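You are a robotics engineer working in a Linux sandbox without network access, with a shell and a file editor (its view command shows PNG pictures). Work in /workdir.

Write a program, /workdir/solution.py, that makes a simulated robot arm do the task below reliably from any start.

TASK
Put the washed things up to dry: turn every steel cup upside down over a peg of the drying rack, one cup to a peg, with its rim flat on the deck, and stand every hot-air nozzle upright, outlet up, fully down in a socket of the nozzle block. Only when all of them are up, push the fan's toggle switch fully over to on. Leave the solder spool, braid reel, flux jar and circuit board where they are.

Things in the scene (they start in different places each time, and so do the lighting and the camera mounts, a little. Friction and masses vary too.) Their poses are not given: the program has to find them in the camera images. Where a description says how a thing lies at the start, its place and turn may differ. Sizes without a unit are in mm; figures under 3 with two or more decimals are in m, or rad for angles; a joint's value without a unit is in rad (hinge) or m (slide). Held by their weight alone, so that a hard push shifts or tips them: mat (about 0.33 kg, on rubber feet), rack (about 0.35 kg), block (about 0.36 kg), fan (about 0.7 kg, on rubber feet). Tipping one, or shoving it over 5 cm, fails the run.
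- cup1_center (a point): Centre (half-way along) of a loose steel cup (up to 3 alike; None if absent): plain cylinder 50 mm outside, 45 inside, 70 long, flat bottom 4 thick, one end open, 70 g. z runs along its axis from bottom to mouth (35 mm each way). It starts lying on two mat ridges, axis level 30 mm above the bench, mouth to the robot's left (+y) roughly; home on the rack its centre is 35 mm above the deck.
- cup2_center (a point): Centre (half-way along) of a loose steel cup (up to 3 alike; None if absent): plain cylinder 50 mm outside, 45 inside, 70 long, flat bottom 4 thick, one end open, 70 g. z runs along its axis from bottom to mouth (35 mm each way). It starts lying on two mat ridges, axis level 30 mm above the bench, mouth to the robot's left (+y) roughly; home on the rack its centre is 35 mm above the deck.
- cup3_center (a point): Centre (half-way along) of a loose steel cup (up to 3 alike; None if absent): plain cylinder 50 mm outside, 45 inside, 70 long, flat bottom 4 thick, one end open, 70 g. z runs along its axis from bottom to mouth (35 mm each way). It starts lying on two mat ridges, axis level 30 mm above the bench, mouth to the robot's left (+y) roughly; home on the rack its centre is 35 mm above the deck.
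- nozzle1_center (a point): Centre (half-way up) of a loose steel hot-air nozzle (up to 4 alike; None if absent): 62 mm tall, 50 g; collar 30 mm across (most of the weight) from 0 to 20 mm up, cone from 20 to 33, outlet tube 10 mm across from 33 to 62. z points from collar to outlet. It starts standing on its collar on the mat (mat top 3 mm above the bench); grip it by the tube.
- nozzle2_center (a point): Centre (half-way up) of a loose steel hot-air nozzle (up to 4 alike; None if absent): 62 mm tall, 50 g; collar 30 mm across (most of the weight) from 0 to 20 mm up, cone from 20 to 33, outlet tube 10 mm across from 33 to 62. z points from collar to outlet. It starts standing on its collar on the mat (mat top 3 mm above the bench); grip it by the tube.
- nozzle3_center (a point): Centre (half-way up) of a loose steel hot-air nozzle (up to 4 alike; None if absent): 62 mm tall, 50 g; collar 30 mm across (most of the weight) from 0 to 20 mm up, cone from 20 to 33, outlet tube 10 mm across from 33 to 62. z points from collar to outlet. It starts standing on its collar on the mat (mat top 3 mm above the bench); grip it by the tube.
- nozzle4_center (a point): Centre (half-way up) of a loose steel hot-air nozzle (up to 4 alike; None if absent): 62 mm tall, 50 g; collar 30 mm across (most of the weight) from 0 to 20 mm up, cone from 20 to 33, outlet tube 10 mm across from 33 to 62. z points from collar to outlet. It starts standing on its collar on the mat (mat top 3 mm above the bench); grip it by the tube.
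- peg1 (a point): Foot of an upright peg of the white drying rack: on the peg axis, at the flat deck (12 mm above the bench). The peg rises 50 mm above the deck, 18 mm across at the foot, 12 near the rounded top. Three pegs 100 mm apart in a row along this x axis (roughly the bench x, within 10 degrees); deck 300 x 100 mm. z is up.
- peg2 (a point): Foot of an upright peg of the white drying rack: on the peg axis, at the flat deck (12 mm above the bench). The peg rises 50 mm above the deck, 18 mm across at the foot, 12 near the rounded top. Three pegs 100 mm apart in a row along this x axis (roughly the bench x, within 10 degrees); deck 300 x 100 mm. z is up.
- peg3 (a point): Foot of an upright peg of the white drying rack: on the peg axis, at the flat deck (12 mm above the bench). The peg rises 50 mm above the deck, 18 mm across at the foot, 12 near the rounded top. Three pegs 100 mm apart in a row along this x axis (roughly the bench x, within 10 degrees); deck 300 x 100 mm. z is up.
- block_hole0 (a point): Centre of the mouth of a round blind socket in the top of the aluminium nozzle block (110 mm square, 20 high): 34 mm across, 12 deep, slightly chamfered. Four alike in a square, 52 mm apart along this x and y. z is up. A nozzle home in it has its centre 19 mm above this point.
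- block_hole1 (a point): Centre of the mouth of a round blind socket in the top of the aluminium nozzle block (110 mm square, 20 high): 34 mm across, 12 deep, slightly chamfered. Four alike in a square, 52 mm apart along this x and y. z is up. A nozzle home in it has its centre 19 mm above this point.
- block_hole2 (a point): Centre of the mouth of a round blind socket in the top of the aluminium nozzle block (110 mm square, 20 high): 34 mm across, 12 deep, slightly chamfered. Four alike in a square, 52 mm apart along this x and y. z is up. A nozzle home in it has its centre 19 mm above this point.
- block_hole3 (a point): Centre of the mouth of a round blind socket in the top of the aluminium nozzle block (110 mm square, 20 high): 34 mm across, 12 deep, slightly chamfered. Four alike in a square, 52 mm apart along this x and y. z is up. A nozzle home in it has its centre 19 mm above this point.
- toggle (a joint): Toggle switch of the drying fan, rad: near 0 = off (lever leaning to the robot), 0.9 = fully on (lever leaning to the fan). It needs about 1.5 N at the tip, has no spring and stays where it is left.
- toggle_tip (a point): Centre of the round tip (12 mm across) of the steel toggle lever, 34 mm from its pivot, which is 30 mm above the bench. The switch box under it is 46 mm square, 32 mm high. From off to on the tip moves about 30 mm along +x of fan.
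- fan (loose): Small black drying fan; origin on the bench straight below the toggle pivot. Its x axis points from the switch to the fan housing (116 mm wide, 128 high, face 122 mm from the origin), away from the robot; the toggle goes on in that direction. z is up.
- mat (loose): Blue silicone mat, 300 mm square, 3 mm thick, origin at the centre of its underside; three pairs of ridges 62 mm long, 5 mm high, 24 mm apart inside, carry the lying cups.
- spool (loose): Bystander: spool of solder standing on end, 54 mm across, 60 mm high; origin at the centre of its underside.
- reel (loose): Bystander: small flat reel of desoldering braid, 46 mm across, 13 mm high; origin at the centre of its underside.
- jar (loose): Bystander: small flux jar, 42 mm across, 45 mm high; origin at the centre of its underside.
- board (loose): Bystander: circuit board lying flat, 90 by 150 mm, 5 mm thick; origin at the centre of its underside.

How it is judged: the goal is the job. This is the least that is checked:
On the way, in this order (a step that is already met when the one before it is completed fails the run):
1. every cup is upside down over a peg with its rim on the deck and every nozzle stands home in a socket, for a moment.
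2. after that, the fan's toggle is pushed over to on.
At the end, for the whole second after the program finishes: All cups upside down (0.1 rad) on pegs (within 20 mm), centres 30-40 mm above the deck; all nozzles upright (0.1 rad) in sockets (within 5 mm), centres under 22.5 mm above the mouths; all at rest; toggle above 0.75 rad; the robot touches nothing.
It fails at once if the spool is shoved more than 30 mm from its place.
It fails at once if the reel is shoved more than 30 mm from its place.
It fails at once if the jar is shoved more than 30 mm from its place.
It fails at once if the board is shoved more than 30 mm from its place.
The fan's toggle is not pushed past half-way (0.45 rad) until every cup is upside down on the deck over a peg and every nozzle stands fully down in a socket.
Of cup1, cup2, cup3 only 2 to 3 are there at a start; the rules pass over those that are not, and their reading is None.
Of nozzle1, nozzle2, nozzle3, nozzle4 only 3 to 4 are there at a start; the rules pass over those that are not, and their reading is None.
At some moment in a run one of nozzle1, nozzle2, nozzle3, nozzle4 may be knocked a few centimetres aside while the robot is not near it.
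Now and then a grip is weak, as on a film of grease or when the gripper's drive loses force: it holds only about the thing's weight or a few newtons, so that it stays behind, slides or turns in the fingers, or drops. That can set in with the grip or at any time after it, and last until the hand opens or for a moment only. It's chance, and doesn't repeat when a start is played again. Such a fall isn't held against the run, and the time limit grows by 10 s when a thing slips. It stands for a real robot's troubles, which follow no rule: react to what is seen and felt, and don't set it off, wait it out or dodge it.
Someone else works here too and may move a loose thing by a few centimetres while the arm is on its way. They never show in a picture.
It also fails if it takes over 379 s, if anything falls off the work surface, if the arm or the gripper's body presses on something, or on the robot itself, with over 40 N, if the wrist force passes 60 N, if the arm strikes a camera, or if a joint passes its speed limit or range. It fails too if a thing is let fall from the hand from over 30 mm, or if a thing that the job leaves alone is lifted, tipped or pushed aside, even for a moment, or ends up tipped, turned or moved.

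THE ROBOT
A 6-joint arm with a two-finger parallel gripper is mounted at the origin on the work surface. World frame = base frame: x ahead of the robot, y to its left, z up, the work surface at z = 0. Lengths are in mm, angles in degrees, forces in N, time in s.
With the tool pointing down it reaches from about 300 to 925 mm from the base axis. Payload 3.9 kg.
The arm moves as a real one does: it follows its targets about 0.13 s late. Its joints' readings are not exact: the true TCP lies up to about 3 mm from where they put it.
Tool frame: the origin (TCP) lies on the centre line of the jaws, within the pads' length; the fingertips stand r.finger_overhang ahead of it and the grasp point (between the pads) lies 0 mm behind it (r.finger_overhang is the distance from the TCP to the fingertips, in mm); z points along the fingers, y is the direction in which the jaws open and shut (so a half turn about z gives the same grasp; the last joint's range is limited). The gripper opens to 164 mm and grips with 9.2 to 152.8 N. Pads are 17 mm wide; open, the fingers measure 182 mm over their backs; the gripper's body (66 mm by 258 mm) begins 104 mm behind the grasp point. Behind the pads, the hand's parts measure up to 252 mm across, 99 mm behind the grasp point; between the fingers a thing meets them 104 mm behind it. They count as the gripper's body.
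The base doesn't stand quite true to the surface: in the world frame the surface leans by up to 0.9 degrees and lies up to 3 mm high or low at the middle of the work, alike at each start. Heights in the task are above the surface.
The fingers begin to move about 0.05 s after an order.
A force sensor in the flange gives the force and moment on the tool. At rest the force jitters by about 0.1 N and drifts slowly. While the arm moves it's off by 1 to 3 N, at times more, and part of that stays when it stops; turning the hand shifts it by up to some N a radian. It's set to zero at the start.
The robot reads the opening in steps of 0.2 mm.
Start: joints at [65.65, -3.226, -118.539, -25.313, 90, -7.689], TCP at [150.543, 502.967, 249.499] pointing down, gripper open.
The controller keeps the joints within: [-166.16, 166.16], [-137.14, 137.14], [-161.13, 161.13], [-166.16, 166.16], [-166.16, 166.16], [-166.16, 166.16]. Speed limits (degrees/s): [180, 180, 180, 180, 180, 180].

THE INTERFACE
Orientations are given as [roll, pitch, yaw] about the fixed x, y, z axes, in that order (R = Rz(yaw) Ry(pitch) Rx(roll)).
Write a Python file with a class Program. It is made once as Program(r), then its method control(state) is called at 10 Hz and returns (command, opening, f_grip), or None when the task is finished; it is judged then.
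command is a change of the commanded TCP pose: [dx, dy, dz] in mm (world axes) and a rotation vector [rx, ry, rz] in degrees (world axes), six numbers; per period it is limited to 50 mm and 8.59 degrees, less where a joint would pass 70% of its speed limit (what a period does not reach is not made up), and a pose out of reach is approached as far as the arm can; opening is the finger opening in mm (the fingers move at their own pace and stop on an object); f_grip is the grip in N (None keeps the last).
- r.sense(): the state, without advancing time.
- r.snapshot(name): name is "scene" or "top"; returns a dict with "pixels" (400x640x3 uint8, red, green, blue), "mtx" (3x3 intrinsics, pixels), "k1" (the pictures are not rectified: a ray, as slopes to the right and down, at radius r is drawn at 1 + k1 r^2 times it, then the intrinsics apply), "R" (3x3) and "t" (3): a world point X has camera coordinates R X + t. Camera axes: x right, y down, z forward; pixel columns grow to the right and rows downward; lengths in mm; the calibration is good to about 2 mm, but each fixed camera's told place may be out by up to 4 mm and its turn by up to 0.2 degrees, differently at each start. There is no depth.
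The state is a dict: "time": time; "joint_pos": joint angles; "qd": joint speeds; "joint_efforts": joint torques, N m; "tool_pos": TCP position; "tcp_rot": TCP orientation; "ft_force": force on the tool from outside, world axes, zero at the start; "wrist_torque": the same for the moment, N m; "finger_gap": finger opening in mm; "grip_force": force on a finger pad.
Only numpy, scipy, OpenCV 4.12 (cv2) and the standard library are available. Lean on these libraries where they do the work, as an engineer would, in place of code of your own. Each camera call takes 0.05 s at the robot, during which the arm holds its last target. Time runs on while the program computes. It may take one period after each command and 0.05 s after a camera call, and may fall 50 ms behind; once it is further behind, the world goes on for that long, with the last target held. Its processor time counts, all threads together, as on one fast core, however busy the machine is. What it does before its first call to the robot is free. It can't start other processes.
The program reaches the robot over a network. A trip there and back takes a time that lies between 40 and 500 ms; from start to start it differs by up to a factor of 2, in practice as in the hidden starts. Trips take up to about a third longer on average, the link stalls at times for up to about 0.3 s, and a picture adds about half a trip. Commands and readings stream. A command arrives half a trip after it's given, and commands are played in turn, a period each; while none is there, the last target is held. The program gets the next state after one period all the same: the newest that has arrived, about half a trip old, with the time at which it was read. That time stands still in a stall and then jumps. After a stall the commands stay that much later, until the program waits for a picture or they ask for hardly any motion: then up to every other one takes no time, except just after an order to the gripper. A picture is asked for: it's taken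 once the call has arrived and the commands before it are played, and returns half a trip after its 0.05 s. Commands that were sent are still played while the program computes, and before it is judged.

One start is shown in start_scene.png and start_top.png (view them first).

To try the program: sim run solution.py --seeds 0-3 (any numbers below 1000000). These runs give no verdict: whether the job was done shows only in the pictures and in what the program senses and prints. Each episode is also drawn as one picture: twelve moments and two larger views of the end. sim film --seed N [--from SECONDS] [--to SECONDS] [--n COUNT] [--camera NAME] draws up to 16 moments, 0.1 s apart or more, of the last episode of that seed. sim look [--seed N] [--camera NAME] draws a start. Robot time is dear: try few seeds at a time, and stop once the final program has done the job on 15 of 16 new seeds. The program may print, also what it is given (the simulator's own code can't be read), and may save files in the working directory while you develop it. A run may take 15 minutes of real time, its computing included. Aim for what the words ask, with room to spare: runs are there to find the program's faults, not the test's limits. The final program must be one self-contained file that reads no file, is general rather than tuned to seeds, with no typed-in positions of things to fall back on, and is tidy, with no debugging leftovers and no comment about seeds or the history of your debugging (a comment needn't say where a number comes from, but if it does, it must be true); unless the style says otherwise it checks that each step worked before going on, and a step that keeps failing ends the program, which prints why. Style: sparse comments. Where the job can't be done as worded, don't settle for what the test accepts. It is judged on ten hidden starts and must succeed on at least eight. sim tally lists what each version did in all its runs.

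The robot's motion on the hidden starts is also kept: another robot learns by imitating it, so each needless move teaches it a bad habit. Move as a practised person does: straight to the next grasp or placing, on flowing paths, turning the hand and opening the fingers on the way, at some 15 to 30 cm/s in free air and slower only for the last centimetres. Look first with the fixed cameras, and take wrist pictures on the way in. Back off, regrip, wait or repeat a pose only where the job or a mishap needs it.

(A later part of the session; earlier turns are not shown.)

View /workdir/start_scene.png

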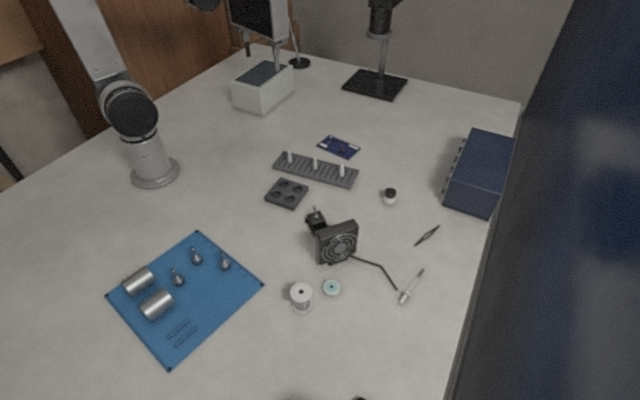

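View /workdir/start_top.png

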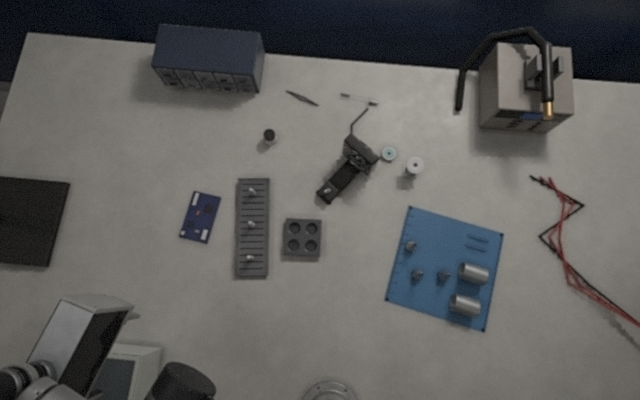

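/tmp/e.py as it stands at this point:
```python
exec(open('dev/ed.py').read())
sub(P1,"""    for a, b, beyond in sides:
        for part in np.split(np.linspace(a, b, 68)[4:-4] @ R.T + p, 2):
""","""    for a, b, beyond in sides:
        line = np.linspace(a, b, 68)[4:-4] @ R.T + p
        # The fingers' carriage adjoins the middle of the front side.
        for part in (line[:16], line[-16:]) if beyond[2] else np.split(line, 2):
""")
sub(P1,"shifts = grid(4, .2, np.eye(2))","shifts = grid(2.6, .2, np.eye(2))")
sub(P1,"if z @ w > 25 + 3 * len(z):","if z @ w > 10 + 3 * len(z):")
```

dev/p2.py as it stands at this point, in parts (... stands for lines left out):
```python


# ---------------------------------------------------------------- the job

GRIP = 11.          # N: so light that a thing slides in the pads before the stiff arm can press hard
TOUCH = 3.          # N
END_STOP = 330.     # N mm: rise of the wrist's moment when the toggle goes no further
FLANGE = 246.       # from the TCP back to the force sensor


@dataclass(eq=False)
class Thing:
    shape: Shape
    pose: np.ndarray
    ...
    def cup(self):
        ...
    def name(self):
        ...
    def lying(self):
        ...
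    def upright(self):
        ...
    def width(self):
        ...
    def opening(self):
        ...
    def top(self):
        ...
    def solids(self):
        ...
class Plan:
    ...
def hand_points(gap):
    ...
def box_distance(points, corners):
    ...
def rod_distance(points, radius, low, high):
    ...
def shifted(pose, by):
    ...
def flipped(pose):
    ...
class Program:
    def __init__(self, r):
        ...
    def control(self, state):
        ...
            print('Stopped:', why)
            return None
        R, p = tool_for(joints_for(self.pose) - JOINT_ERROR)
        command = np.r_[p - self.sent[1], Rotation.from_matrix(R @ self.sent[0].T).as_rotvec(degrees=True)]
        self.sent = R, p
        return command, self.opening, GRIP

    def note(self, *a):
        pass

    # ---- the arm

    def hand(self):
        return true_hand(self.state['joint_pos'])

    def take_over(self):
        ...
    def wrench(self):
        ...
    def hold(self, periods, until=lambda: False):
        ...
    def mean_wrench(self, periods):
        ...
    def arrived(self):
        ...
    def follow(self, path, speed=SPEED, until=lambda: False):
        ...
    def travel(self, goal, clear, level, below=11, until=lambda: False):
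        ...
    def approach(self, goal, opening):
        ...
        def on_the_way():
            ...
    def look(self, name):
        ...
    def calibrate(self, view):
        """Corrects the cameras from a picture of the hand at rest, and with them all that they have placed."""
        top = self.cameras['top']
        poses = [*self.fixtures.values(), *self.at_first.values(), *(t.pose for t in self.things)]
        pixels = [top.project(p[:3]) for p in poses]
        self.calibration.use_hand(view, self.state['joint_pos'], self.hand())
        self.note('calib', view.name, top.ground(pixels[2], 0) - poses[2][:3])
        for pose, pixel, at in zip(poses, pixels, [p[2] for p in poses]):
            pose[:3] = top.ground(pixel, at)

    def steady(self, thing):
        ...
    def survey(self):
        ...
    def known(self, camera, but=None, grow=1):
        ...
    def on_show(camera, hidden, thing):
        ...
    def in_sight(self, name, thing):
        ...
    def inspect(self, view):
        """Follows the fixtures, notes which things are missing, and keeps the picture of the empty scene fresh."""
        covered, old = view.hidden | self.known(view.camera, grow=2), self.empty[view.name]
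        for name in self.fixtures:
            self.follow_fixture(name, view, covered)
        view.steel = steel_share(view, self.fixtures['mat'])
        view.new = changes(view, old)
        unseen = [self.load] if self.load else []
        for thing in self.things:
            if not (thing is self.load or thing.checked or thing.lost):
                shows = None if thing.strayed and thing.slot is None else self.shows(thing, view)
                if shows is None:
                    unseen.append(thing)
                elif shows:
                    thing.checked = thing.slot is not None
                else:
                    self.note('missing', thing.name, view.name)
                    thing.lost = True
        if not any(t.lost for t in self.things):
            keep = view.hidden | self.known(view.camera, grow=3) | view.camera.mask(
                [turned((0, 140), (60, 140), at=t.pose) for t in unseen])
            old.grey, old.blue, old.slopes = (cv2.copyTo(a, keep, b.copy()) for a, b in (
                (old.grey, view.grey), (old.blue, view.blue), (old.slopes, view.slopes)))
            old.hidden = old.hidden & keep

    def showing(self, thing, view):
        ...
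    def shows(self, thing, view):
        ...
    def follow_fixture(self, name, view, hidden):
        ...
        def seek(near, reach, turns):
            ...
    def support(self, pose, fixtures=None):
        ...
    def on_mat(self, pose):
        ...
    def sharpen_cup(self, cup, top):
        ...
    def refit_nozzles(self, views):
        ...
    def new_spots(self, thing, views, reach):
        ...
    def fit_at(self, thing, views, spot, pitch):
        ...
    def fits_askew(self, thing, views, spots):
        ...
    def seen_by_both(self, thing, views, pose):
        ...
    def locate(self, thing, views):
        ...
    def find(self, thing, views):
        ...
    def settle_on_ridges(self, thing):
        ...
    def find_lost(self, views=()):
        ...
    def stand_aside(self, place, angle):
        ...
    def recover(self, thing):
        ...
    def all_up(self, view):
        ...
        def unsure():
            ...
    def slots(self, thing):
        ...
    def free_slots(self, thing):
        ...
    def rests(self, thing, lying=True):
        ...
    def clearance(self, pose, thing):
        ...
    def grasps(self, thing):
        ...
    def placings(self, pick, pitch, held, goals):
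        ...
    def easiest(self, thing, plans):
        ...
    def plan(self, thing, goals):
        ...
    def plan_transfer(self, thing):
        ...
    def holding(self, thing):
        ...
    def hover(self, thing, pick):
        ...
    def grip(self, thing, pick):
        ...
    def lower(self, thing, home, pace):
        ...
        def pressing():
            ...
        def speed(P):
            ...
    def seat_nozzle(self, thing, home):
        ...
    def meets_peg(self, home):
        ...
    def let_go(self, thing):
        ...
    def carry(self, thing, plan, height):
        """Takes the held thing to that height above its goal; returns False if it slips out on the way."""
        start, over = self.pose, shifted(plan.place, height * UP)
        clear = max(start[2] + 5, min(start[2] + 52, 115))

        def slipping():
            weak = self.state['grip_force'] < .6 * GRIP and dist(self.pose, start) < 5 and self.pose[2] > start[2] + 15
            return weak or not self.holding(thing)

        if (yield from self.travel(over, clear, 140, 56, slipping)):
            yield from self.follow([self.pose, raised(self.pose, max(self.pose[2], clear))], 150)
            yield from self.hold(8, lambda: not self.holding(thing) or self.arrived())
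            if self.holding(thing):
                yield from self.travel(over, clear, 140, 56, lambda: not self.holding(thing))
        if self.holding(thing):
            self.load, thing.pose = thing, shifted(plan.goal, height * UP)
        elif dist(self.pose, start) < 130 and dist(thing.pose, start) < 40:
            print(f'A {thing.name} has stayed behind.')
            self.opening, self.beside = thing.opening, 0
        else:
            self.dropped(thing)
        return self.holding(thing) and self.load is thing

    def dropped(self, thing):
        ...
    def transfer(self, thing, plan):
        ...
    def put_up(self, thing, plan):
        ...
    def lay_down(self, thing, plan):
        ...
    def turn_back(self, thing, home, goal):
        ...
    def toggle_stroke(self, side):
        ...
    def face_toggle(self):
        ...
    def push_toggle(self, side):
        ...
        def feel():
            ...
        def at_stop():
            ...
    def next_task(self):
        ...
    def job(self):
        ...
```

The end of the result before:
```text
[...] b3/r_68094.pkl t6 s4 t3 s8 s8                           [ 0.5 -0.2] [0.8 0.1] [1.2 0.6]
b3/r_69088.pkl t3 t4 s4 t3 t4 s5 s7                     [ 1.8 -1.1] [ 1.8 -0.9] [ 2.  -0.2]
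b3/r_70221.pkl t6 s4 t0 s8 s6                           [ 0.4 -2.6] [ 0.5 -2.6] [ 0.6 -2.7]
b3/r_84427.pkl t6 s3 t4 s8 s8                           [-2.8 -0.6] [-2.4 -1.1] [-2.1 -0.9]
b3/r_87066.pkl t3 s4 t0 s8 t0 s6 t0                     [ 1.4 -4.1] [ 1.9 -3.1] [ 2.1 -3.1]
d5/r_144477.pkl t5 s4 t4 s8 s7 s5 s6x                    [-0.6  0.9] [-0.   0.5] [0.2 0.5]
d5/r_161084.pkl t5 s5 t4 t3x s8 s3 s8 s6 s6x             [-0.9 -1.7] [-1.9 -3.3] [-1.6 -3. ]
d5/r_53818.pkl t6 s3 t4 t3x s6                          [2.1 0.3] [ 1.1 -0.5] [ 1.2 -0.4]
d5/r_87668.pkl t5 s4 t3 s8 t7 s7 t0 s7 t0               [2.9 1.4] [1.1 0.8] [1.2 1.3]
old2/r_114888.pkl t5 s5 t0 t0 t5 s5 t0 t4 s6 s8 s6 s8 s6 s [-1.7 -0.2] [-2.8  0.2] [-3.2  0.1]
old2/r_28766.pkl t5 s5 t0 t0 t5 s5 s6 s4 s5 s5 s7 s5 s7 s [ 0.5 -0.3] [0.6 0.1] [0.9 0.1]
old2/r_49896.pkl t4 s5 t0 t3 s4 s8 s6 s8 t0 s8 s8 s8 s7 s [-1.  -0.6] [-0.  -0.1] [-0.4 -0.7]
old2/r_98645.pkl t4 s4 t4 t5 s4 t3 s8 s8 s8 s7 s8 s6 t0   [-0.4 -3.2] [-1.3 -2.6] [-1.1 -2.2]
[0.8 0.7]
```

```bash
cd /workdir; cat > /tmp/e.py <<'E'
exec(open('dev/ed.py').read())
sub(P1,"if z @ w > 10 + 3 * len(z):","if z @ w > 18 + 3 * len(z):")
sub(P2,"self.travel(over, clear, 140, 56, slipping)","self.travel(over, clear, CARRY, 56, slipping)")
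sub(P2,"self.travel(over, clear, 140, 56, lambda","self.travel(over, clear, CARRY, 56, lambda")
sub(P2,"FLANGE = 246.","CARRY = 148.        # height of the TCP with a load\nFLANGE = 246.")
E
python3 /tmp/e.py; cat > dev/build.py <<'E'
s=open('dev/p1.py').read()+open('dev/p2.py').read()
s=s.replace("    def note(self, *a):\n        pass\n\n","")
s=''.join(l for l in s.splitlines(True) if not l.strip().startswith('self.note('))
open('solution.py','w').write(s)
E
python3 dev/build.py; python3 -m pyflakes solution.py 2>&1 | head; awk 'length>125' solution.py | wc -l; wc solution.py; sed -n '/the job$/,/    # ---- planning/p' solution.py
```

```bash
cd /workdir; sed -n '/    # ---- planning/,$p' solution.py
```

```text
14
 1474  9055 70803 solution.py
# ---------------------------------------------------------------- the job

GRIP = 11.          # N: so light that a thing slides in the pads before the stiff arm can press hard
TOUCH = 3.          # N
END_STOP = 330.     # N mm: rise of the wrist's moment when the toggle goes no further
CARRY = 148.        # height of the TCP with a load
FLANGE = 246.       # from the TCP back to the force sensor


@dataclass(eq=False)
class Thing:
    shape: Shape
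    pose: np.ndarray
    slot: int = None        # its peg or socket, once it is there
    felt: bool = False      # felt to reach the bottom of its slot
    checked: bool = False   # seen in its slot
    lost: bool = False      # not at its pose
    strayed: bool = False   # not on the mat the way it started
    doubt: bool = False     # a cup whose mouth may be at the other end
    rough: bool = False     # placed by the scene camera alone
    tries: int = 0
    misses: list = field(default_factory=list)      # poses at which the fingers found nothing

    @property
    def cup(self):
        return self.shape is CUP

    @property
    def name(self):
        return 'cup' if self.cup else 'nozzle'

    @property
    def lying(self):
        return abs(self.pose[4]) == 90

    @property
    def upright(self):
        return self.pose[4] % 180 == 0

    @property
    def width(self):
        return 50 if self.cup else 10

    @property
    def opening(self):
        return self.width + 24

    @property
    def top(self):
        return np.vstack(self.solids())[:, 2].max()

    def solids(self):
        return [placed(self.pose, s) for s in self.shape.solids]


@dataclass
class Plan:
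    pick: np.ndarray
    place: np.ndarray
    goal: np.ndarray
    slot: int
    cost: float


def hand_points(gap):
    fine = np.r_[np.arange(11, -50, -10), -70, -100]
    return np.vstack([box((-8.5, 0, 8.5), (s * gap / 2, s * (gap / 2 + 9)), fine) for s in (-1, 1)]
                     + [box((-34, 34), np.linspace(-130, 130, 12), (-104, -140, -180, -246))])


def box_distance(points, corners):
    return np.linalg.norm(np.maximum(np.maximum(corners.min(0) - points, points - corners.max(0)), 0), axis=1)


def rod_distance(points, radius, low, high):
    return np.hypot((np.hypot(*points[:, :2].T) - radius).clip(0),
                    np.maximum(low - points[:, 2], points[:, 2] - high).clip(0))


def shifted(pose, by):
    return pose + np.r_[by, 0, 0]


def flipped(pose):
    return vec(*pose[:3], wrap(pose[3] + 180), 180 - pose[4])


class Program:
    def __init__(self, r):
        self.r = r
        self.cameras, self.first, self.empty, self.fixtures, self.things = {}, {}, {}, {}, []
        self.load = None
        self.opening = 164.
        self.beside = 0.            # height of what stands between the open fingers
        self.sent = None
        self.steps = self.job()

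    def control(self, state):
        self.state = state
        if self.sent is None:
            self.take_over()
        try:
            next(self.steps)
        except StopIteration:
            return None
        except Stop as why:
            print('Stopped:', why)
            return None
        R, p = tool_for(joints_for(self.pose) - JOINT_ERROR)
        command = np.r_[p - self.sent[1], Rotation.from_matrix(R @ self.sent[0].T).as_rotvec(degrees=True)]
        self.sent = R, p
        return command, self.opening, GRIP

    # ---- the arm

    def hand(self):
        return true_hand(self.state['joint_pos'])

    def take_over(self):
        self.sent = rot('xyz', *self.state['tcp_rot']), np.array(self.state['tool_pos'])
        R, p = self.hand()
        yaw = azimuth(R[:, 1]) + 90
        self.pose = unwound(vec(*p, yaw, np.degrees(np.arctan2(-R[:, 2] @ heading(yaw), -R[2, 2]))))

    def wrench(self):
        return np.r_[self.state['ft_force'] @ BENCH_R, 1000 * self.state['wrist_torque'] @ BENCH_R]

    def hold(self, periods, until=lambda: False):
        for _ in range(periods):
            if until():
                return True
            yield
        return until()

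    def mean_wrench(self, periods):
        total = 0
        for _ in range(periods):
            yield
            total = total + self.wrench()
        return total / periods

    def arrived(self):
        return np.linalg.norm(self.hand()[1] - self.pose[:3]) < .8

    def follow(self, path, speed=SPEED, until=lambda: False):
        """Runs along a path; brakes and returns True as soon as until() holds."""
        poses = timed(np.asarray(path), speed)
        for i in range(1, len(poses)):
            if until():
                if dist(poses[i], self.pose) > 4:
                    for share in .6, .9:
                        self.pose = poses[i - 1] + share * (poses[i] - poses[i - 1])
                        yield
                return True
            self.pose = poses[i]
            yield
        return False

    def travel(self, goal, clear, level, below=11, until=lambda: False):
        """Arches over to the goal, high enough for the hand and its load to pass the fan's housing."""
        fan = self.fixtures['fan']
        points = np.vstack([hand_points(max(self.opening, 50)), box((-30, 30), (-30, 30), [below])])
        for level in np.arange(level, level + 100, 15):
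            sweep = np.vstack([points @ hand_frame(p).T + p[:3]
                               for p in np.linspace(raised(self.pose, level), raised(goal, level), 20)])
            if box_distance((sweep - fan[:3]) @ frame(fan), FAN.solids[2]).min() > 18:
                break
        return (yield from self.follow(arch(self.pose, goal, clear, level), until=until))

    def approach(self, goal, opening):
        """Lifts the empty fingers clear, and sets them on the way to the goal."""
        clear, self.beside = self.beside + 17, 0.

        def on_the_way():
            if self.pose[2] >= clear:
                self.opening = opening

        near = dist(goal, self.pose) < 110
        yield from self.travel(goal, clear, max(clear + (5 if near else 25), 100 if near else 118), until=on_the_way)
        self.opening = opening

    # ---- seeing

    def look(self, name):
        shot = self.r.snapshot(name)
        self.state = self.r.sense()
        camera = self.cameras.setdefault(name, Camera(shot, name))
        q, hand = self.state['joint_pos'], self.hand()
        view = View(camera, shot['pixels'], camera.robot_mask(q, hand, self.state['finger_gap']))
        if self.things:
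            if np.abs(self.state['qd']).max() < .6:
                self.calibrate(view)
            self.inspect(view)
        return view

    def calibrate(self, view):
        """Corrects the cameras from a picture of the hand at rest, and with them all that they have placed."""
        top = self.cameras['top']
        poses = [*self.fixtures.values(), *self.at_first.values(), *(t.pose for t in self.things)]
        pixels = [top.project(p[:3]) for p in poses]
        self.calibration.use_hand(view, self.state['joint_pos'], self.hand())
        for pose, pixel, at in zip(poses, pixels, [p[2] for p in poses]):
            pose[:3] = top.ground(pixel, at)

    def steady(self, thing):
        """With the first thing of a kind the hand comes fully to rest, to calibrate on."""
        first = not any(t.cup == thing.cup and t.slot is not None for t in self.things if t is not thing)
        yield from self.hold(3 if first else 0)
        return first

    def survey(self):
        views = [self.look('top'), self.look('scene')]
        self.calibration = Calibration([v.camera for v in views])
        rough = find_fixtures(views[0])
        mat = fit(views[:1], MAT, rough['mat'], 8, 4).pose
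        mat = self.calibration.use_mat(views, [mat, fit(views[1:], MAT, mat, 16).pose])
        block = fit(views[:1], BLOCK, rough['block'], 10, 8).pose
        self.calibration.use_block([block, fit(views[1:], BLOCK, block, 6).pose])
        self.fixtures = {'mat': mat}
        for name in 'rack', 'block', 'fan':
            self.fixtures[name] = fit(views, FIXTURES[name], rough[name], 10, 6).pose
        for view in views:
            view.steel = steel_share(view, mat)
        cups, mat[3] = cups_on_mat(views[0], mat)
        nozzles = nozzles_on_mat(views, cups)
        if not (2 <= len(cups) <= 3 and 3 <= len(nozzles) <= 4):
            raise Stop(f'I see {len(cups)} cups and {len(nozzles)} nozzles')
        self.things = [Thing(CUP, pose) for pose in cups] + [Thing(NOZZLE, pose) for pose in nozzles]
        for view in views:
            self.first[view.name] = first = copy.copy(view)
            first.hidden = view.hidden | view.camera.mask([s for t in self.things for s in t.solids()], 2)
            self.empty[view.name] = copy.copy(first)
        self.at_first = {name: pose.copy() for name, pose in self.fixtures.items()}

    def known(self, camera, but=None, grow=1):
        return camera.mask([s for t in self.things if t is not but and not t.lost for s in t.solids()], grow)

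    @staticmethod
    def on_show(camera, hidden, thing):
        return unhidden(hidden, outline(camera, thing.shape, thing.pose)[0]).mean()

    def in_sight(self, name, thing):
        camera = self.cameras[name]
        hidden = camera.robot_mask(joints_for(self.pose), (hand_frame(self.pose), self.pose[:3]), self.opening)
        return self.on_show(camera, hidden | self.known(camera, thing), thing)

    def inspect(self, view):
        """Follows the fixtures, notes which things are missing, and keeps the picture of the empty scene fresh."""
        covered, old = view.hidden | self.known(view.camera, grow=2), self.empty[view.name]
        for name in self.fixtures:
            self.follow_fixture(name, view, covered)
        view.steel = steel_share(view, self.fixtures['mat'])
        view.new = changes(view, old)
        unseen = [self.load] if self.load else []
        for thing in self.things:
            if not (thing is self.load or thing.checked or thing.lost):
                shows = None if thing.strayed and thing.slot is None else self.shows(thing, view)
                if shows is None:
                    unseen.append(thing)
                elif shows:
                    thing.checked = thing.slot is not None
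                else:
                    thing.lost = True
        if not any(t.lost for t in self.things):
            keep = view.hidden | self.known(view.camera, grow=3) | view.camera.mask(
                [turned((0, 140), (60, 140), at=t.pose) for t in unseen])
            old.grey, old.blue, old.slopes = (cv2.copyTo(a, keep, b.copy()) for a, b in (
                (old.grey, view.grey), (old.blue, view.blue), (old.slopes, view.slopes)))
            old.hidden = old.hidden & keep

    def showing(self, thing, view):
        """What is new in a picture, with the other things hidden."""
        new = copy.copy(view.new)
        new.hidden = view.hidden | self.known(view.camera, thing)
        return new

    def shows(self, thing, view):
        """Whether the thing is at its pose; None if the picture cannot tell."""
        new = self.showing(thing, view)
        if self.on_show(view.camera, new.hidden, thing) < .75:
            return None
        if thing.cup and view.name == 'top' and self.on_mat(thing.pose) and self.sharpen_cup(thing, view):
            return True
        if thing.slot is None:
            here, near = (search([new], thing.shape, thing.pose, grid(span, 1.5)) for span in (4.5, 15))
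            return here.score > max(.8 * PRESENT, near.score - .08)
        here, near = (search([new], thing.shape, thing.pose, grid(span, 2)) for span in (12 if thing.cup else 2, 20))
        if thing.cup:
            thing.pose = here.pose
        return here.score > max(.6 * PRESENT, 0 if thing.felt else near.score - .1)

    def follow_fixture(self, name, view, hidden):
        """Updates the pose of a fixture, and of what is on it."""
        pose = self.fixtures[name]

        def seek(near, reach, turns):
            return track(self.first[view.name], self.at_first[name], view, hidden, near, FIXTURES[name].solids[0], reach, turns)

        found = seek(pose, 6, (0,))
        if found.seen < .4:
            return
        if found.score < .72 or dist(found.pose, pose) > 4:
            far = seek(pose, 60, range(-15, 16, 3))
            found = far if far.score > found.score + .05 and far.seen > .35 else found
        if found.score < .45 or dist(found.pose, pose) < (.5 if found.seen > .6 else 2.5) and found.pose[3] == pose[3]:
            return
        moved = self.fixtures[name] = seek(found.pose, 4, np.arange(-2, 2.1, .5) if name != 'mat' else np.arange(-1, 1.1, .5)).pose
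        if dist(moved, pose) > 8:
            print(f'The {name} has been moved.')
        for thing in self.things:
            if self.support(thing.pose, {name: pose}) and thing is not self.load:
                thing.pose = vec(*placed(moved, (thing.pose[:3] - pose[:3]) @ frame(pose)),
                                 thing.pose[3] + moved[3] - pose[3], thing.pose[4])

    def support(self, pose, fixtures=None):
        """Height of the surface under a place."""
        for name, at in (fixtures or self.fixtures).items():
            slab = FIXTURES[name].solids[0]
            if box_distance([raised(pose, 2)[:3] - at[:3]] @ frame(at), slab)[0] < 1e-6:
                return slab[:, 2].max()
        return 0.

    def on_mat(self, pose):
        mat = self.fixtures['mat']
        return np.abs((pose[:3] - mat[:3]) @ frame(mat))[:2].max() < 130

    def sharpen_cup(self, cup, top):
        found = fit_cup(top, cup.pose)
        if good := found.score > .08 and dist(found.pose, cup.pose) < 9:
            cup.pose = found.pose
        return good

    def refit_nozzles(self, views):
        """Places the waiting nozzles afresh where both cameras see them, as a knock may have nudged several."""
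        for thing in self.things:
            if not (thing.cup or thing.lost or thing.strayed or thing is self.load) and thing.slot is None:
                new = [self.showing(thing, view) for view in views]
                if all(self.on_show(v.camera, v.hidden, thing) > .75 for v in new):
                    found = fit(new, NOZZLE, thing.pose, 6)
                    if found.score > PRESENT:
                        thing.pose, thing.rough = found.pose, False

    def new_spots(self, thing, views, reach):
        """The places where the pictures show most that is new, those near the thing's last pose preferred."""
        size, z = (5, 30) if thing.cup else (2.5, 22)
        total = count = 0
        for view in views:
            free = (1 - view.hidden).astype(np.float32)
            strange, X = plan_view(view.camera, cv2.GaussianBlur(view.strange * free, (0, 0), size), z, 5)
            total, count = total + strange, count + plan_view(view.camera, free, z, 5)[0]
        weight = total / (count + .5) / (1 + (np.linalg.norm(X - thing.pose[:3], axis=-1) / reach) ** 2)
        peaks = weight == maximum_filter(weight, 9)
        return X[peaks][np.argsort(-weight[peaks])[:3]]

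    def fit_at(self, thing, views, spot, pitch):
        """Best fit near a spot of the thing standing or lying."""
        z = ((35, 25) if thing.cup else (31, 15))[pitch == 90]
        headings = range(0, 180 if thing.cup else 360, 20) if pitch == 90 else (0,)
        fits = []
        for floor in {self.support(spot + shift) for shift in grid(20, 20)}:
            pose = search(views, thing.shape, vec(*spot[:2], floor + z, 0, pitch), grid(24, 3.5), headings).pose
            fits.append(fit(views, thing.shape, pose, 6, 9 if pitch == 90 else 0, 3))
            fits[-1].score -= .08 * (self.support(fits[-1].pose) != floor)
        return max(fits, key=lambda f: f.score)

    def fits_askew(self, thing, views, spots):
        """Fits of a nozzle that lies across a socket or is wedged in it."""
        for _, home in [] if thing.cup else self.free_slots(thing):
            if any(dist(home, spot) < 35 for spot in spots):
                for pitch, z in (70, 24), (25, 22):
                    poses = [vec(*home[:2], z, turn, pitch) for turn in range(0, 360, 10)]
                    yield max((search(views, NOZZLE, shifted(p, 21 * frame(p)[:, 2]), grid(2, 2, np.eye(3))) for p in poses),
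                              key=lambda f: f.score)

    def seen_by_both(self, thing, views, pose):
        return all(score > .8 * PRESENT and seen > .6 for view in views
                   for score, seen in zip(*edge_scores([view], thing.shape, pose, np.zeros((1, 3)))))

    def locate(self, thing, views):
        """Where a lost thing is. Unless it has merely slid on the mat, both cameras have to agree."""
        spots = self.new_spots(thing, views, 400 if thing.strayed else 200)
        usual = [self.fit_at(thing, views, spot, 90 if thing.cup else 0) for spot in spots]
        slid = [f for f in usual if self.on_mat(f.pose) and f.score > 1.1 * PRESENT and f.seen > .4]
        if slid and not thing.strayed:
            return max(slid, key=lambda f: f.score)
        clear = [s for s in spots if all(unhidden(v.hidden, v.camera.project(s)) for v in views)]
        fits = [*usual, *(self.fit_at(thing, views, spot, 180 if thing.cup else 90) for spot in clear),
                *self.fits_askew(thing, views, clear)]
        for f in fits:
            f.score -= .06 * (f.pose[4] == 25) + .07 * sum(p[4] == f.pose[4] and dist(p, f.pose) < 8 for p in thing.misses)
        return max((f for f in fits if f.score > 1.2 * PRESENT and self.seen_by_both(thing, views, f.pose)),
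                   key=lambda f: f.score, default=None)

    def find(self, thing, views):
        """Searches a top and a scene picture for a lost thing."""
        new = [changes_since_both(v, self.first[v.name], self.known(v.camera, grow=2)) for v in views]
        best, old = self.locate(thing, new), thing.pose
        for slot, pose in self.free_slots(thing):
            if dist(pose, best.pose if best else old) < 25:
                home = search(new, thing.shape, pose, grid(12 if thing.cup else 2, 1))
                if home.seen > .7 and home.score > (best.score - (.15 if thing.felt else .02) if best else .7 * PRESENT):
                    thing.pose, thing.slot, thing.checked, thing.lost = home.pose, slot, True, False
                    return
        if not best:
            return
        thing.pose, thing.slot = best.pose, None
        thing.lost = thing.felt = thing.checked = False
        if thing.cup:
            if thing.lying and abs(wrap(best.pose[3] - old[3])) > 90:
                thing.pose = flipped(best.pose)
            if thing.upright and np.median(sample(views[0].grey, views[0].camera.project(best.pose[:3] + grid(10, 5) + 35 * UP))) < .55:
                thing.pose = flipped(best.pose)     # its dark inside shows
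            self.settle_on_ridges(thing)
            thing.doubt |= thing.strayed or not thing.lying or abs(wrap(thing.pose[3] - old[3])) > 40
        thing.strayed = not (self.on_mat(thing.pose) and (thing.lying if thing.cup else thing.upright)
                             and reachable(vec(*thing.pose[:2], 55, 0, 0)))
        thing.rough = self.on_show(views[0].camera, views[0].hidden, thing) < .75
        if thing.cup and not (thing.rough or thing.strayed):
            self.sharpen_cup(thing, views[0])
        if dist(thing.pose, old) > 5:
            print(f'A {thing.name} is found {dist(thing.pose, old):.0f} mm from where it was.')

    def settle_on_ridges(self, thing):
        mat = self.fixtures['mat']
        askew = wrap(thing.pose[3] - mat[3] - 90, 180)
        off = np.abs((thing.pose[:3] - mat[:3]) @ frame(mat) - RIDGES)[:, :2]
        if thing.lying and (off < (8, 45)).all(1).any() and abs(askew) < 12:
            thing.pose[2:4] = 30, thing.pose[3] - askew

    def find_lost(self, views=()):
        """Looks for all lost things with both cameras, from where the arm is."""
        if any(t.lost for t in self.things):
            views = {v.name: v for v in views}
            views = [views.get(name) or self.look(name) for name in ('top', 'scene')]
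            for thing in self.things:
                if thing.lost:
                    self.find(thing, views)
            self.refit_nozzles(views)

    def stand_aside(self, place, angle):
        bearing = np.clip(azimuth(place) + angle, -65, 70)
        yaw = bearing - np.clip(joints_for(self.pose)[5], -140, 140)
        yield from self.approach(unwound(vec(*480 * heading(bearing)[:2], 200, yaw, 0)), self.opening)

    def recover(self, thing):
        """Finds a lost thing, with the arm out of the cameras' way."""
        for aside in 45, -50, 110:
            yield from self.stand_aside(thing.pose, aside)
            self.find_lost()
            if not thing.lost:
                return
        raise Stop(f'a {thing.name} is lost')

    def all_up(self, view):
        """Makes sure that every thing is in its slot: what was not felt to get there has to be seen there."""
        def unsure():
            return [t for t in self.things if not (t.felt or t.checked or t.lost)]

        views = [view]
        if unsure():
            yield from self.stand_aside(unsure()[0].pose, 40)
            views = [self.look('scene'), self.look('top')]
        for thing in unsure():
            thing.lost = True
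        self.find_lost(views)
        return all(t.slot is not None and not t.lost for t in self.things)

    # ---- planning
```

```text
    # ---- planning

    def slots(self, thing):
        if thing.cup:
            return [vec(*p + 35 * UP, 0, 180) for p in placed(self.fixtures['rack'], PEGS)]
        return [vec(*p + 19 * UP, 0, 0) for p in placed(self.fixtures['block'], SOCKETS)]

    def free_slots(self, thing):
        others = [t for t in self.things if not (t is thing or t is self.load or t.lost and t.slot is None)]
        return [(i, pose) for i, pose in enumerate(self.slots(thing))
                if all(dist(pose, t.pose) > (58 if thing.cup else 36) for t in others)]

    def rests(self, thing, lying=True):
        """Free places on the mat to put a thing down: lying, or upright enough to right itself."""
        mat = self.fixtures['mat']
        spots = placed(mat, box((-80, 0, 80), (10, 80), [3]))
        if thing.cup:
            poses = [vec(*p, mat[3] + turn, 90) for p in placed(mat, RIDGES) for turn in (90, -90)]
        elif lying:
            poses = [vec(*p + 15 * UP, azimuth(p), 90) for p in spots]
        else:
            poses = [vec(*p + z * UP, 0, tilt) for p in spots for tilt, z in ((0, 31), (-25, 34.5), (25, 34.5))]
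        return [(None, p) for p in poses if all(dist(p, t.pose) > 58 for t in self.things if t is not thing)]

    def clearance(self, pose, thing):
        points = hand_points(thing.opening) @ hand_frame(pose).T + pose[:3]
        gaps = [30.]
        for name in 'rack', 'block', 'fan':
            local = (points - self.fixtures[name][:3]) @ frame(self.fixtures[name])
            gaps += [box_distance(local, s).min() for s in FIXTURES[name].solids]
            if name == 'fan':
                gaps.append(rod_distance(local + (8, 0, 0), 14, 30, 68).min())
            if name == 'rack':
                gaps += [rod_distance(local - peg, 9, 0, 50).min() for peg in PEGS]
        for other in self.things:
            if other is not thing and not other.lost:
                local = (points - other.pose[:3]) @ frame(other.pose)
                rods = [(25, -35, 35)] if other.cup else [(15, -31, -6), (5, -6, 31)]
                gaps += [rod_distance(local, *rod).min() for rod in rods]
        return min(gaps)

    def grasps(self, thing):
        """Hand poses that grip the thing, each with the thing's pitch in the hand's plane."""
        pose, axis = thing.pose, frame(thing.pose)[:, 2]
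        if thing.upright:
            ways = [(yaw, pose[4], lean) for yaw in range(-180, 180, 15) for lean in ((-45, 45) if thing.cup else (-25, 0, 25) if thing.strayed else (0,))]
        else:
            ways = [(pose[3] + turn, sign * pose[4], lean) for turn, sign in ((0, 1), (180, -1))
                    for lean in range(-45, 46, 15)]
        for (yaw, pitch, lean), along in product(ways, (0, -12, 12) if thing.cup and thing.strayed else (-5,)):
            grasp = vec(0, 0, 0, yaw, lean)
            if thing.cup:
                grasp[:3] = pose[:3] + along * axis + (2 if thing.strayed else 6) * hand_frame(grasp)[:, 2]
            else:
                grasp[:3] = pose[:3] + (27 * UP if thing.upright else 21 * axis + 3 * UP)
            if reachable(grasp) and reachable(shifted(grasp, 90 * UP)):
                yield unwound(grasp), pitch

    def placings(self, pick, pitch, held, goals):
        """Ways to bring a thing, gripped at pick with its centre at held in the hand, to the goals."""
        for slot, goal in goals:
            if goal[4] == 90:
                ways = [(goal[3], 90), (goal[3] + 180, -90)]
            else:
                ways = [(pick[3] + turn, goal[4]) for turn in (0, -15, 15, -30, 30, -60, 60, -100, 100, -140, 140, 180)]
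            for yaw, end in ways:
                place = vec(0, 0, 0, yaw, wrap(pick[4] + end - pitch))
                if abs(place[4]) <= 65:
                    place[:3] = goal[:3] - hand_frame(place) @ held
                    yield Plan(pick, place, goal, slot, .5 * abs(wrap(yaw - pick[3])) + 4 * max(abs(place[4]) - 45, 0)
                               + .1 * dist(pick, place) + abs(wrap(end, 90)))

    def easiest(self, thing, plans):
        best = None
        for plan in sorted(plans, key=lambda p: p.cost):
            if best and plan.cost >= best.cost:
                break
            if reachable(plan.place) and reachable(shifted(plan.place, 90 * UP)):
                plan.place, room = unwound(plan.place), self.clearance(plan.place, thing)
                twist = max(abs(joints_for(pose)[5]) for pose in (plan.pick, plan.place))
                plan.cost += 25 * max(6 - room, 0) + 100 * (abs(plan.place[3] - plan.pick[3]) > 180) + 3 * max(twist - 150, 0)
                if room > 1 and (best is None or plan.cost < best.cost):
                    best = plan
        return best

    def plan(self, thing, goals):
        """The easiest way to take the thing to one of the goals, given as (slot, pose)."""
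        plans = []
        for pick, pitch in self.grasps(thing):
            room = self.clearance(pick, thing)
            # An upright hand hides least with its broad side to the scene camera. But where only that
            # camera has seen the thing, the jaws shut along its line of sight, in which it measures worst.
            facing = azimuth(self.cameras['scene'].at - pick[:3]) + 90 * thing.rough
            askew = 100 if pick[4] else abs(wrap(pick[3] - facing, 180))
            if room > 0:
                for plan in self.placings(pick, pitch, (thing.pose[:3] - pick[:3]) @ hand_frame(pick), goals):
                    plan.cost += .3 * abs(pick[3] - self.pose[3]) + 25 * max(10 - room, 0) + askew + dist(pick, thing.pose)
                    plans.append(plan)
        return self.easiest(thing, plans)

    def plan_transfer(self, thing):
        free = self.free_slots(thing)
        if thing.cup:
            return self.plan(thing, free) or self.plan(thing, self.rests(thing))
        if not thing.upright:
            return self.plan(thing, self.rests(thing, lying=False)) or self.plan(thing, self.rests(thing))
        # Far sockets first: they hide none of the others from the scene camera.
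        free.sort(key=lambda f: -dist(f[1], self.cameras['scene'].at))
        return next(filter(None, (self.plan(thing, [f]) for f in free)), None)

    # ---- handling

    def holding(self, thing):
        return self.state['finger_gap'] > .7 * thing.width

    def hover(self, thing, pick):
        return shifted(raised(pick, max(thing.top, 66) + 23), heading(pick[3]) * pick[4] * .7)

    def grip(self, thing, pick):
        rest = self.wrench()
        self.beside = thing.top
        if thing.strayed or dist(self.pose, pick) > 40:
            bumped = lambda: self.wrench()[2] - rest[2] > 2 * TOUCH
            pace = lambda P: np.where(P[:, 2] > thing.top + 16, 130, 25)
            above = raised(pick, thing.top + 16)
            if (yield from self.follow([*bend(self.pose, raised(pick, self.pose[2]), above), pick], pace, bumped)):
                return False
        else:
            yield from self.follow(bend(self.pose, raised(pick, self.pose[2] - 10), pick), 130)
        self.opening = 0.
        yield from self.hold(4)
        yield from self.hold(14, lambda: self.state['finger_gap'] < thing.width + 1.5 and self.state['grip_force'] > .5
                             or not self.holding(thing))
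        return abs(self.state['finger_gap'] - thing.width) < 3

    def lower(self, thing, home, pace):
        """Goes down until the thing touches; returns how far above home it did, or None.

        pace lists (height above home, speed above that height)."""
        rest = self.wrench()

        def pressing():
            return self.wrench()[2] - rest[2] > TOUCH

        def speed(P):
            return np.select([P[:, 2] > home[2] + above for above, _ in pace], [v for _, v in pace], 8)

        for depth in 2.5, 7, 7, 7:
            over = raised(home, self.pose[2])
            path = [*bend(self.pose, over, shifted(over, -min(3 * dist(home, self.pose), 8) * UP)), shifted(home, -depth * UP)]
            yield from self.follow(path, speed, lambda: pressing() or not self.holding(thing))
            yield from self.hold(10, lambda: pressing() or self.arrived())
            above = self.hand()[1][2] - home[2]
            # An early touch may be only a jolt, or a chamfer that the thing slides down.
            yield from self.hold(3 if above > 4 else 0)
            if not self.holding(thing) or above < -6:
                break
            if pressing():
                return above
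        return None

    def seat_nozzle(self, thing, home):
        """Lowers a nozzle into its socket, stepping off the socket's edge if it lands on that."""
        rest = self.wrench()
        for _ in range(5):
            above = yield from self.lower(thing, home, [(15, 100), (10.7, 18), (9.2, 4), (0, 20)])
            if above is None or above < 6:
                return above is not None
            # The nozzle would swivel in the pads, so the edge pushes it towards the socket's middle.
            w, lever = self.wrench() - rest, FLANGE * hand_frame(self.pose)[:, 2]
            push = vec(w[4] + lever[0] * w[2], lever[1] * w[2] - w[3], 0) / lever[2]
            step = 3 * push / max(np.linalg.norm(push), .01)
            lifted = raised(self.pose, home[2] + above + 1.5)
            home = shifted(home, step - max(home[2] + above - self.hand()[1][2], 0) * UP)
            yield from self.follow([self.pose, lifted, raised(home, lifted[2])], 25)
            yield from self.hold(8, self.arrived)
        return False

    def meets_peg(self, home):
        """Feels whether a cup's lower end is its closed one."""
        rest = self.wrench()
        path = [self.pose, shifted(home, 58 * UP), shifted(home, 38 * UP)]
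        return (yield from self.follow(path, 15, lambda: self.wrench()[2] - rest[2] > TOUCH))

    def let_go(self, thing):
        self.opening, self.load = thing.opening, None
        yield from self.hold(3)
        self.beside = thing.top

    def carry(self, thing, plan, height):
        """Takes the held thing to that height above its goal; returns False if it slips out on the way."""
        start, over = self.pose, shifted(plan.place, height * UP)
        clear = max(start[2] + 5, min(start[2] + 52, 115))

        def slipping():
            weak = self.state['grip_force'] < .6 * GRIP and dist(self.pose, start) < 5 and self.pose[2] > start[2] + 15
            return weak or not self.holding(thing)

        if (yield from self.travel(over, clear, CARRY, 56, slipping)):
            yield from self.follow([self.pose, raised(self.pose, max(self.pose[2], clear))], 150)
            yield from self.hold(8, lambda: not self.holding(thing) or self.arrived())
            if self.holding(thing):
                yield from self.travel(over, clear, CARRY, 56, lambda: not self.holding(thing))
        if self.holding(thing):
            self.load, thing.pose = thing, shifted(plan.goal, height * UP)
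        elif dist(self.pose, start) < 130 and dist(thing.pose, start) < 40:
            print(f'A {thing.name} has stayed behind.')
            self.opening, self.beside = thing.opening, 0
        else:
            self.dropped(thing)
        return self.holding(thing) and self.load is thing

    def dropped(self, thing):
        print(f'A {thing.name} has fallen.')
        self.opening, self.beside, self.load = thing.opening, 0, None
        thing.pose, thing.slot = vec(*self.pose[:2], 30, *thing.pose[3:]), None
        thing.lost, thing.strayed, thing.doubt = True, True, thing.cup

    def transfer(self, thing, plan):
        """One try at taking a thing to its slot."""
        yield from self.approach(self.hover(thing, plan.pick), thing.opening)
        pick, before = plan.pick, thing.pose.copy()
        if not thing.strayed:
            yield from self.steady(thing)
            view = self.look('top' if self.in_sight('top', thing) > min(self.in_sight('scene', thing), .95) else 'scene')
            self.find_lost([view])
            if thing.lost or thing.strayed or dist(thing.pose, before) > 10:
                return
            pick = pick + (thing.pose - before) * (1, 1, 1, thing.cup, 0)
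        if not (yield from self.grip(thing, pick)):
            print(f'The grip on a {thing.name} has failed.')
            yield from self.let_go(thing)
            thing.lost = thing.strayed = True
            thing.misses.append(thing.pose.copy())
        elif (yield from self.carry(thing, plan, 64 if thing.cup else 34)):
            yield from (self.lay_down if plan.slot is None else self.put_up)(thing, plan)

    def put_up(self, thing, plan):
        first = yield from self.steady(thing)
        views = [self.look('scene')]
        if not self.holding(thing):
            self.dropped(thing)
            return
        if first and thing.cup:
            views.append(self.look('top'))
        elif any(t.rough and t.slot is None and t is not thing for t in self.things):
            views.append(self.look('top'))
            self.refit_nozzles(views)
        self.find_lost(views)
        goal = self.slots(thing)[plan.slot]
        home = shifted(plan.place, goal[:3] - plan.goal[:3])
        if thing.cup:
            above = 50 if thing.doubt and (yield from self.meets_peg(home)) else (
                yield from self.lower(thing, home, [(6, 100), (0, 18)]))
            if above is not None and above > 35:
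                yield from self.turn_back(thing, home, goal)
                return
            felt = above is not None and above < 12
        else:
            felt = yield from self.seat_nozzle(thing, home)
        if not felt:
            print(f'A {thing.name} was not felt to reach its place.')
        thing.pose, thing.slot, thing.felt, thing.strayed, thing.doubt = goal, plan.slot, felt, not felt, False
        yield from self.let_go(thing)

    def lay_down(self, thing, plan):
        yield from self.hold(8, self.arrived)
        yield from self.lower(thing, plan.place, [(10, 100), (0, 18)])
        thing.pose, thing.strayed, thing.lost = plan.goal, False, not thing.cup
        yield from self.let_go(thing)

    def turn_back(self, thing, home, goal):
        """Lays a cup that would not go over its peg on the mat, to take it afresh."""
        print('A cup does not go over its peg.')
        held = (goal[:3] - home[:3]) @ hand_frame(home)
        plan = self.easiest(thing, self.placings(home, 0 if thing.doubt else 180, held, self.rests(thing)))
        if plan is None:
            raise Stop('there is nowhere to lay a cup down')
        thing.doubt, self.load = not thing.doubt, None
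        if (yield from self.carry(thing, plan, 70)):
            yield from self.lay_down(thing, plan)

    def toggle_stroke(self, side):
        """Hand poses from before the lever to on. The fingers' edges lean with the lever and bear on its ball."""
        fan, poses = self.fixtures['fan'], []
        for angle in np.linspace(-.75, .45, 16):
            lean, swing = np.interp(angle, (-.45, .45), (0, .42)), max(angle, -.45)
            x = 34 * np.sin(swing) + 40 * (angle - swing) - 14.5 * np.cos(lean) + 3 * np.sin(lean)
            z = 30 + 34 * np.cos(swing) + 14.5 * np.sin(lean) + 3 * np.cos(lean) + 5 * min(swing, 0)
            poses.append(vec(*placed(fan, (x, 0, z)), fan[3] + 90 - 90 * side, side * np.degrees(lean)))
        return [p + unwound(poses[0]) - poses[0] for p in poses]

    def face_toggle(self):
        """Brings the shut fingers over the stroke's start; returns the stroke's side and a picture from there."""
        sides = [s for s in (1, -1) if all(map(reachable, self.toggle_stroke(s)[::3]))]
        if not sides:
            raise Stop('the toggle is out of reach')
        side = min(sides, key=lambda s: abs(self.toggle_stroke(s)[0][3] - self.pose[3]))
        yield from self.approach(raised(self.toggle_stroke(side)[0], 92), 0)
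        for thing in self.things:
            thing.checked &= self.in_sight('scene', thing) < .9
        return side, self.look('scene')

    def push_toggle(self, side):
        """Pushes the lever over and draws back; returns whether its end stop was felt."""
        stroke, fan, moments = self.toggle_stroke(side), frame(self.fixtures['fan']), []

        def feel():
            moments.append(self.wrench()[3:] @ fan[:, 1])

        def at_stop():
            feel()
            return moments[-1] - min(moments[-15:]) > END_STOP

        if dist(self.pose, stroke[0]) > 8:
            yield from self.approach(raised(stroke[0], 92), 0)
        yield from self.follow([*bend(self.pose, stroke[0], stroke[2]), *stroke[3:]], lambda P: np.where(P[:, 2] > 72, 80, 28), feel)
        felt = (yield from self.hold(7, at_stop)) or (
            yield from self.follow([self.pose, shifted(self.pose, 8 * fan[:, 0])], 6, at_stop))
        back = shifted(self.pose, -14 * fan[:, 0])
        yield from self.follow(bend(self.pose, back, vec(*back[:2], 115, back[3], 0)), 150)
        return felt

    def next_task(self):
        """The thing to deal with next and the plan for it, which is None for a lost one."""
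        todo = [t for t in self.things if t.slot is None or t.lost]
        for thing in sorted(todo, key=lambda t: (not t.strayed, t.tries == 0, t.lost, not t.cup, dist(t.pose, self.pose))):
            plan = None if thing.lost else self.plan_transfer(thing)
            if plan or thing.lost:
                return thing, plan
        if todo:
            raise Stop(f'a {todo[0].name} lies where the hand cannot take it')
        return None

    def job(self):
        self.survey()
        pushes = 0
        while True:
            while task := self.next_task():
                thing, plan = task
                thing.tries += 1
                if thing.tries > 12:
                    raise Stop(f'a {thing.name} cannot be put up')
                yield from self.transfer(thing, plan) if plan else self.recover(thing)
            side, view = yield from self.face_toggle()
            if (yield from self.all_up(view)):
                if (yield from self.push_toggle(side)):
                    return
                print("The toggle's end stop was not felt.")
                if (pushes := pushes + 1) == 3:
                    raise Stop('the toggle does not go over')
```

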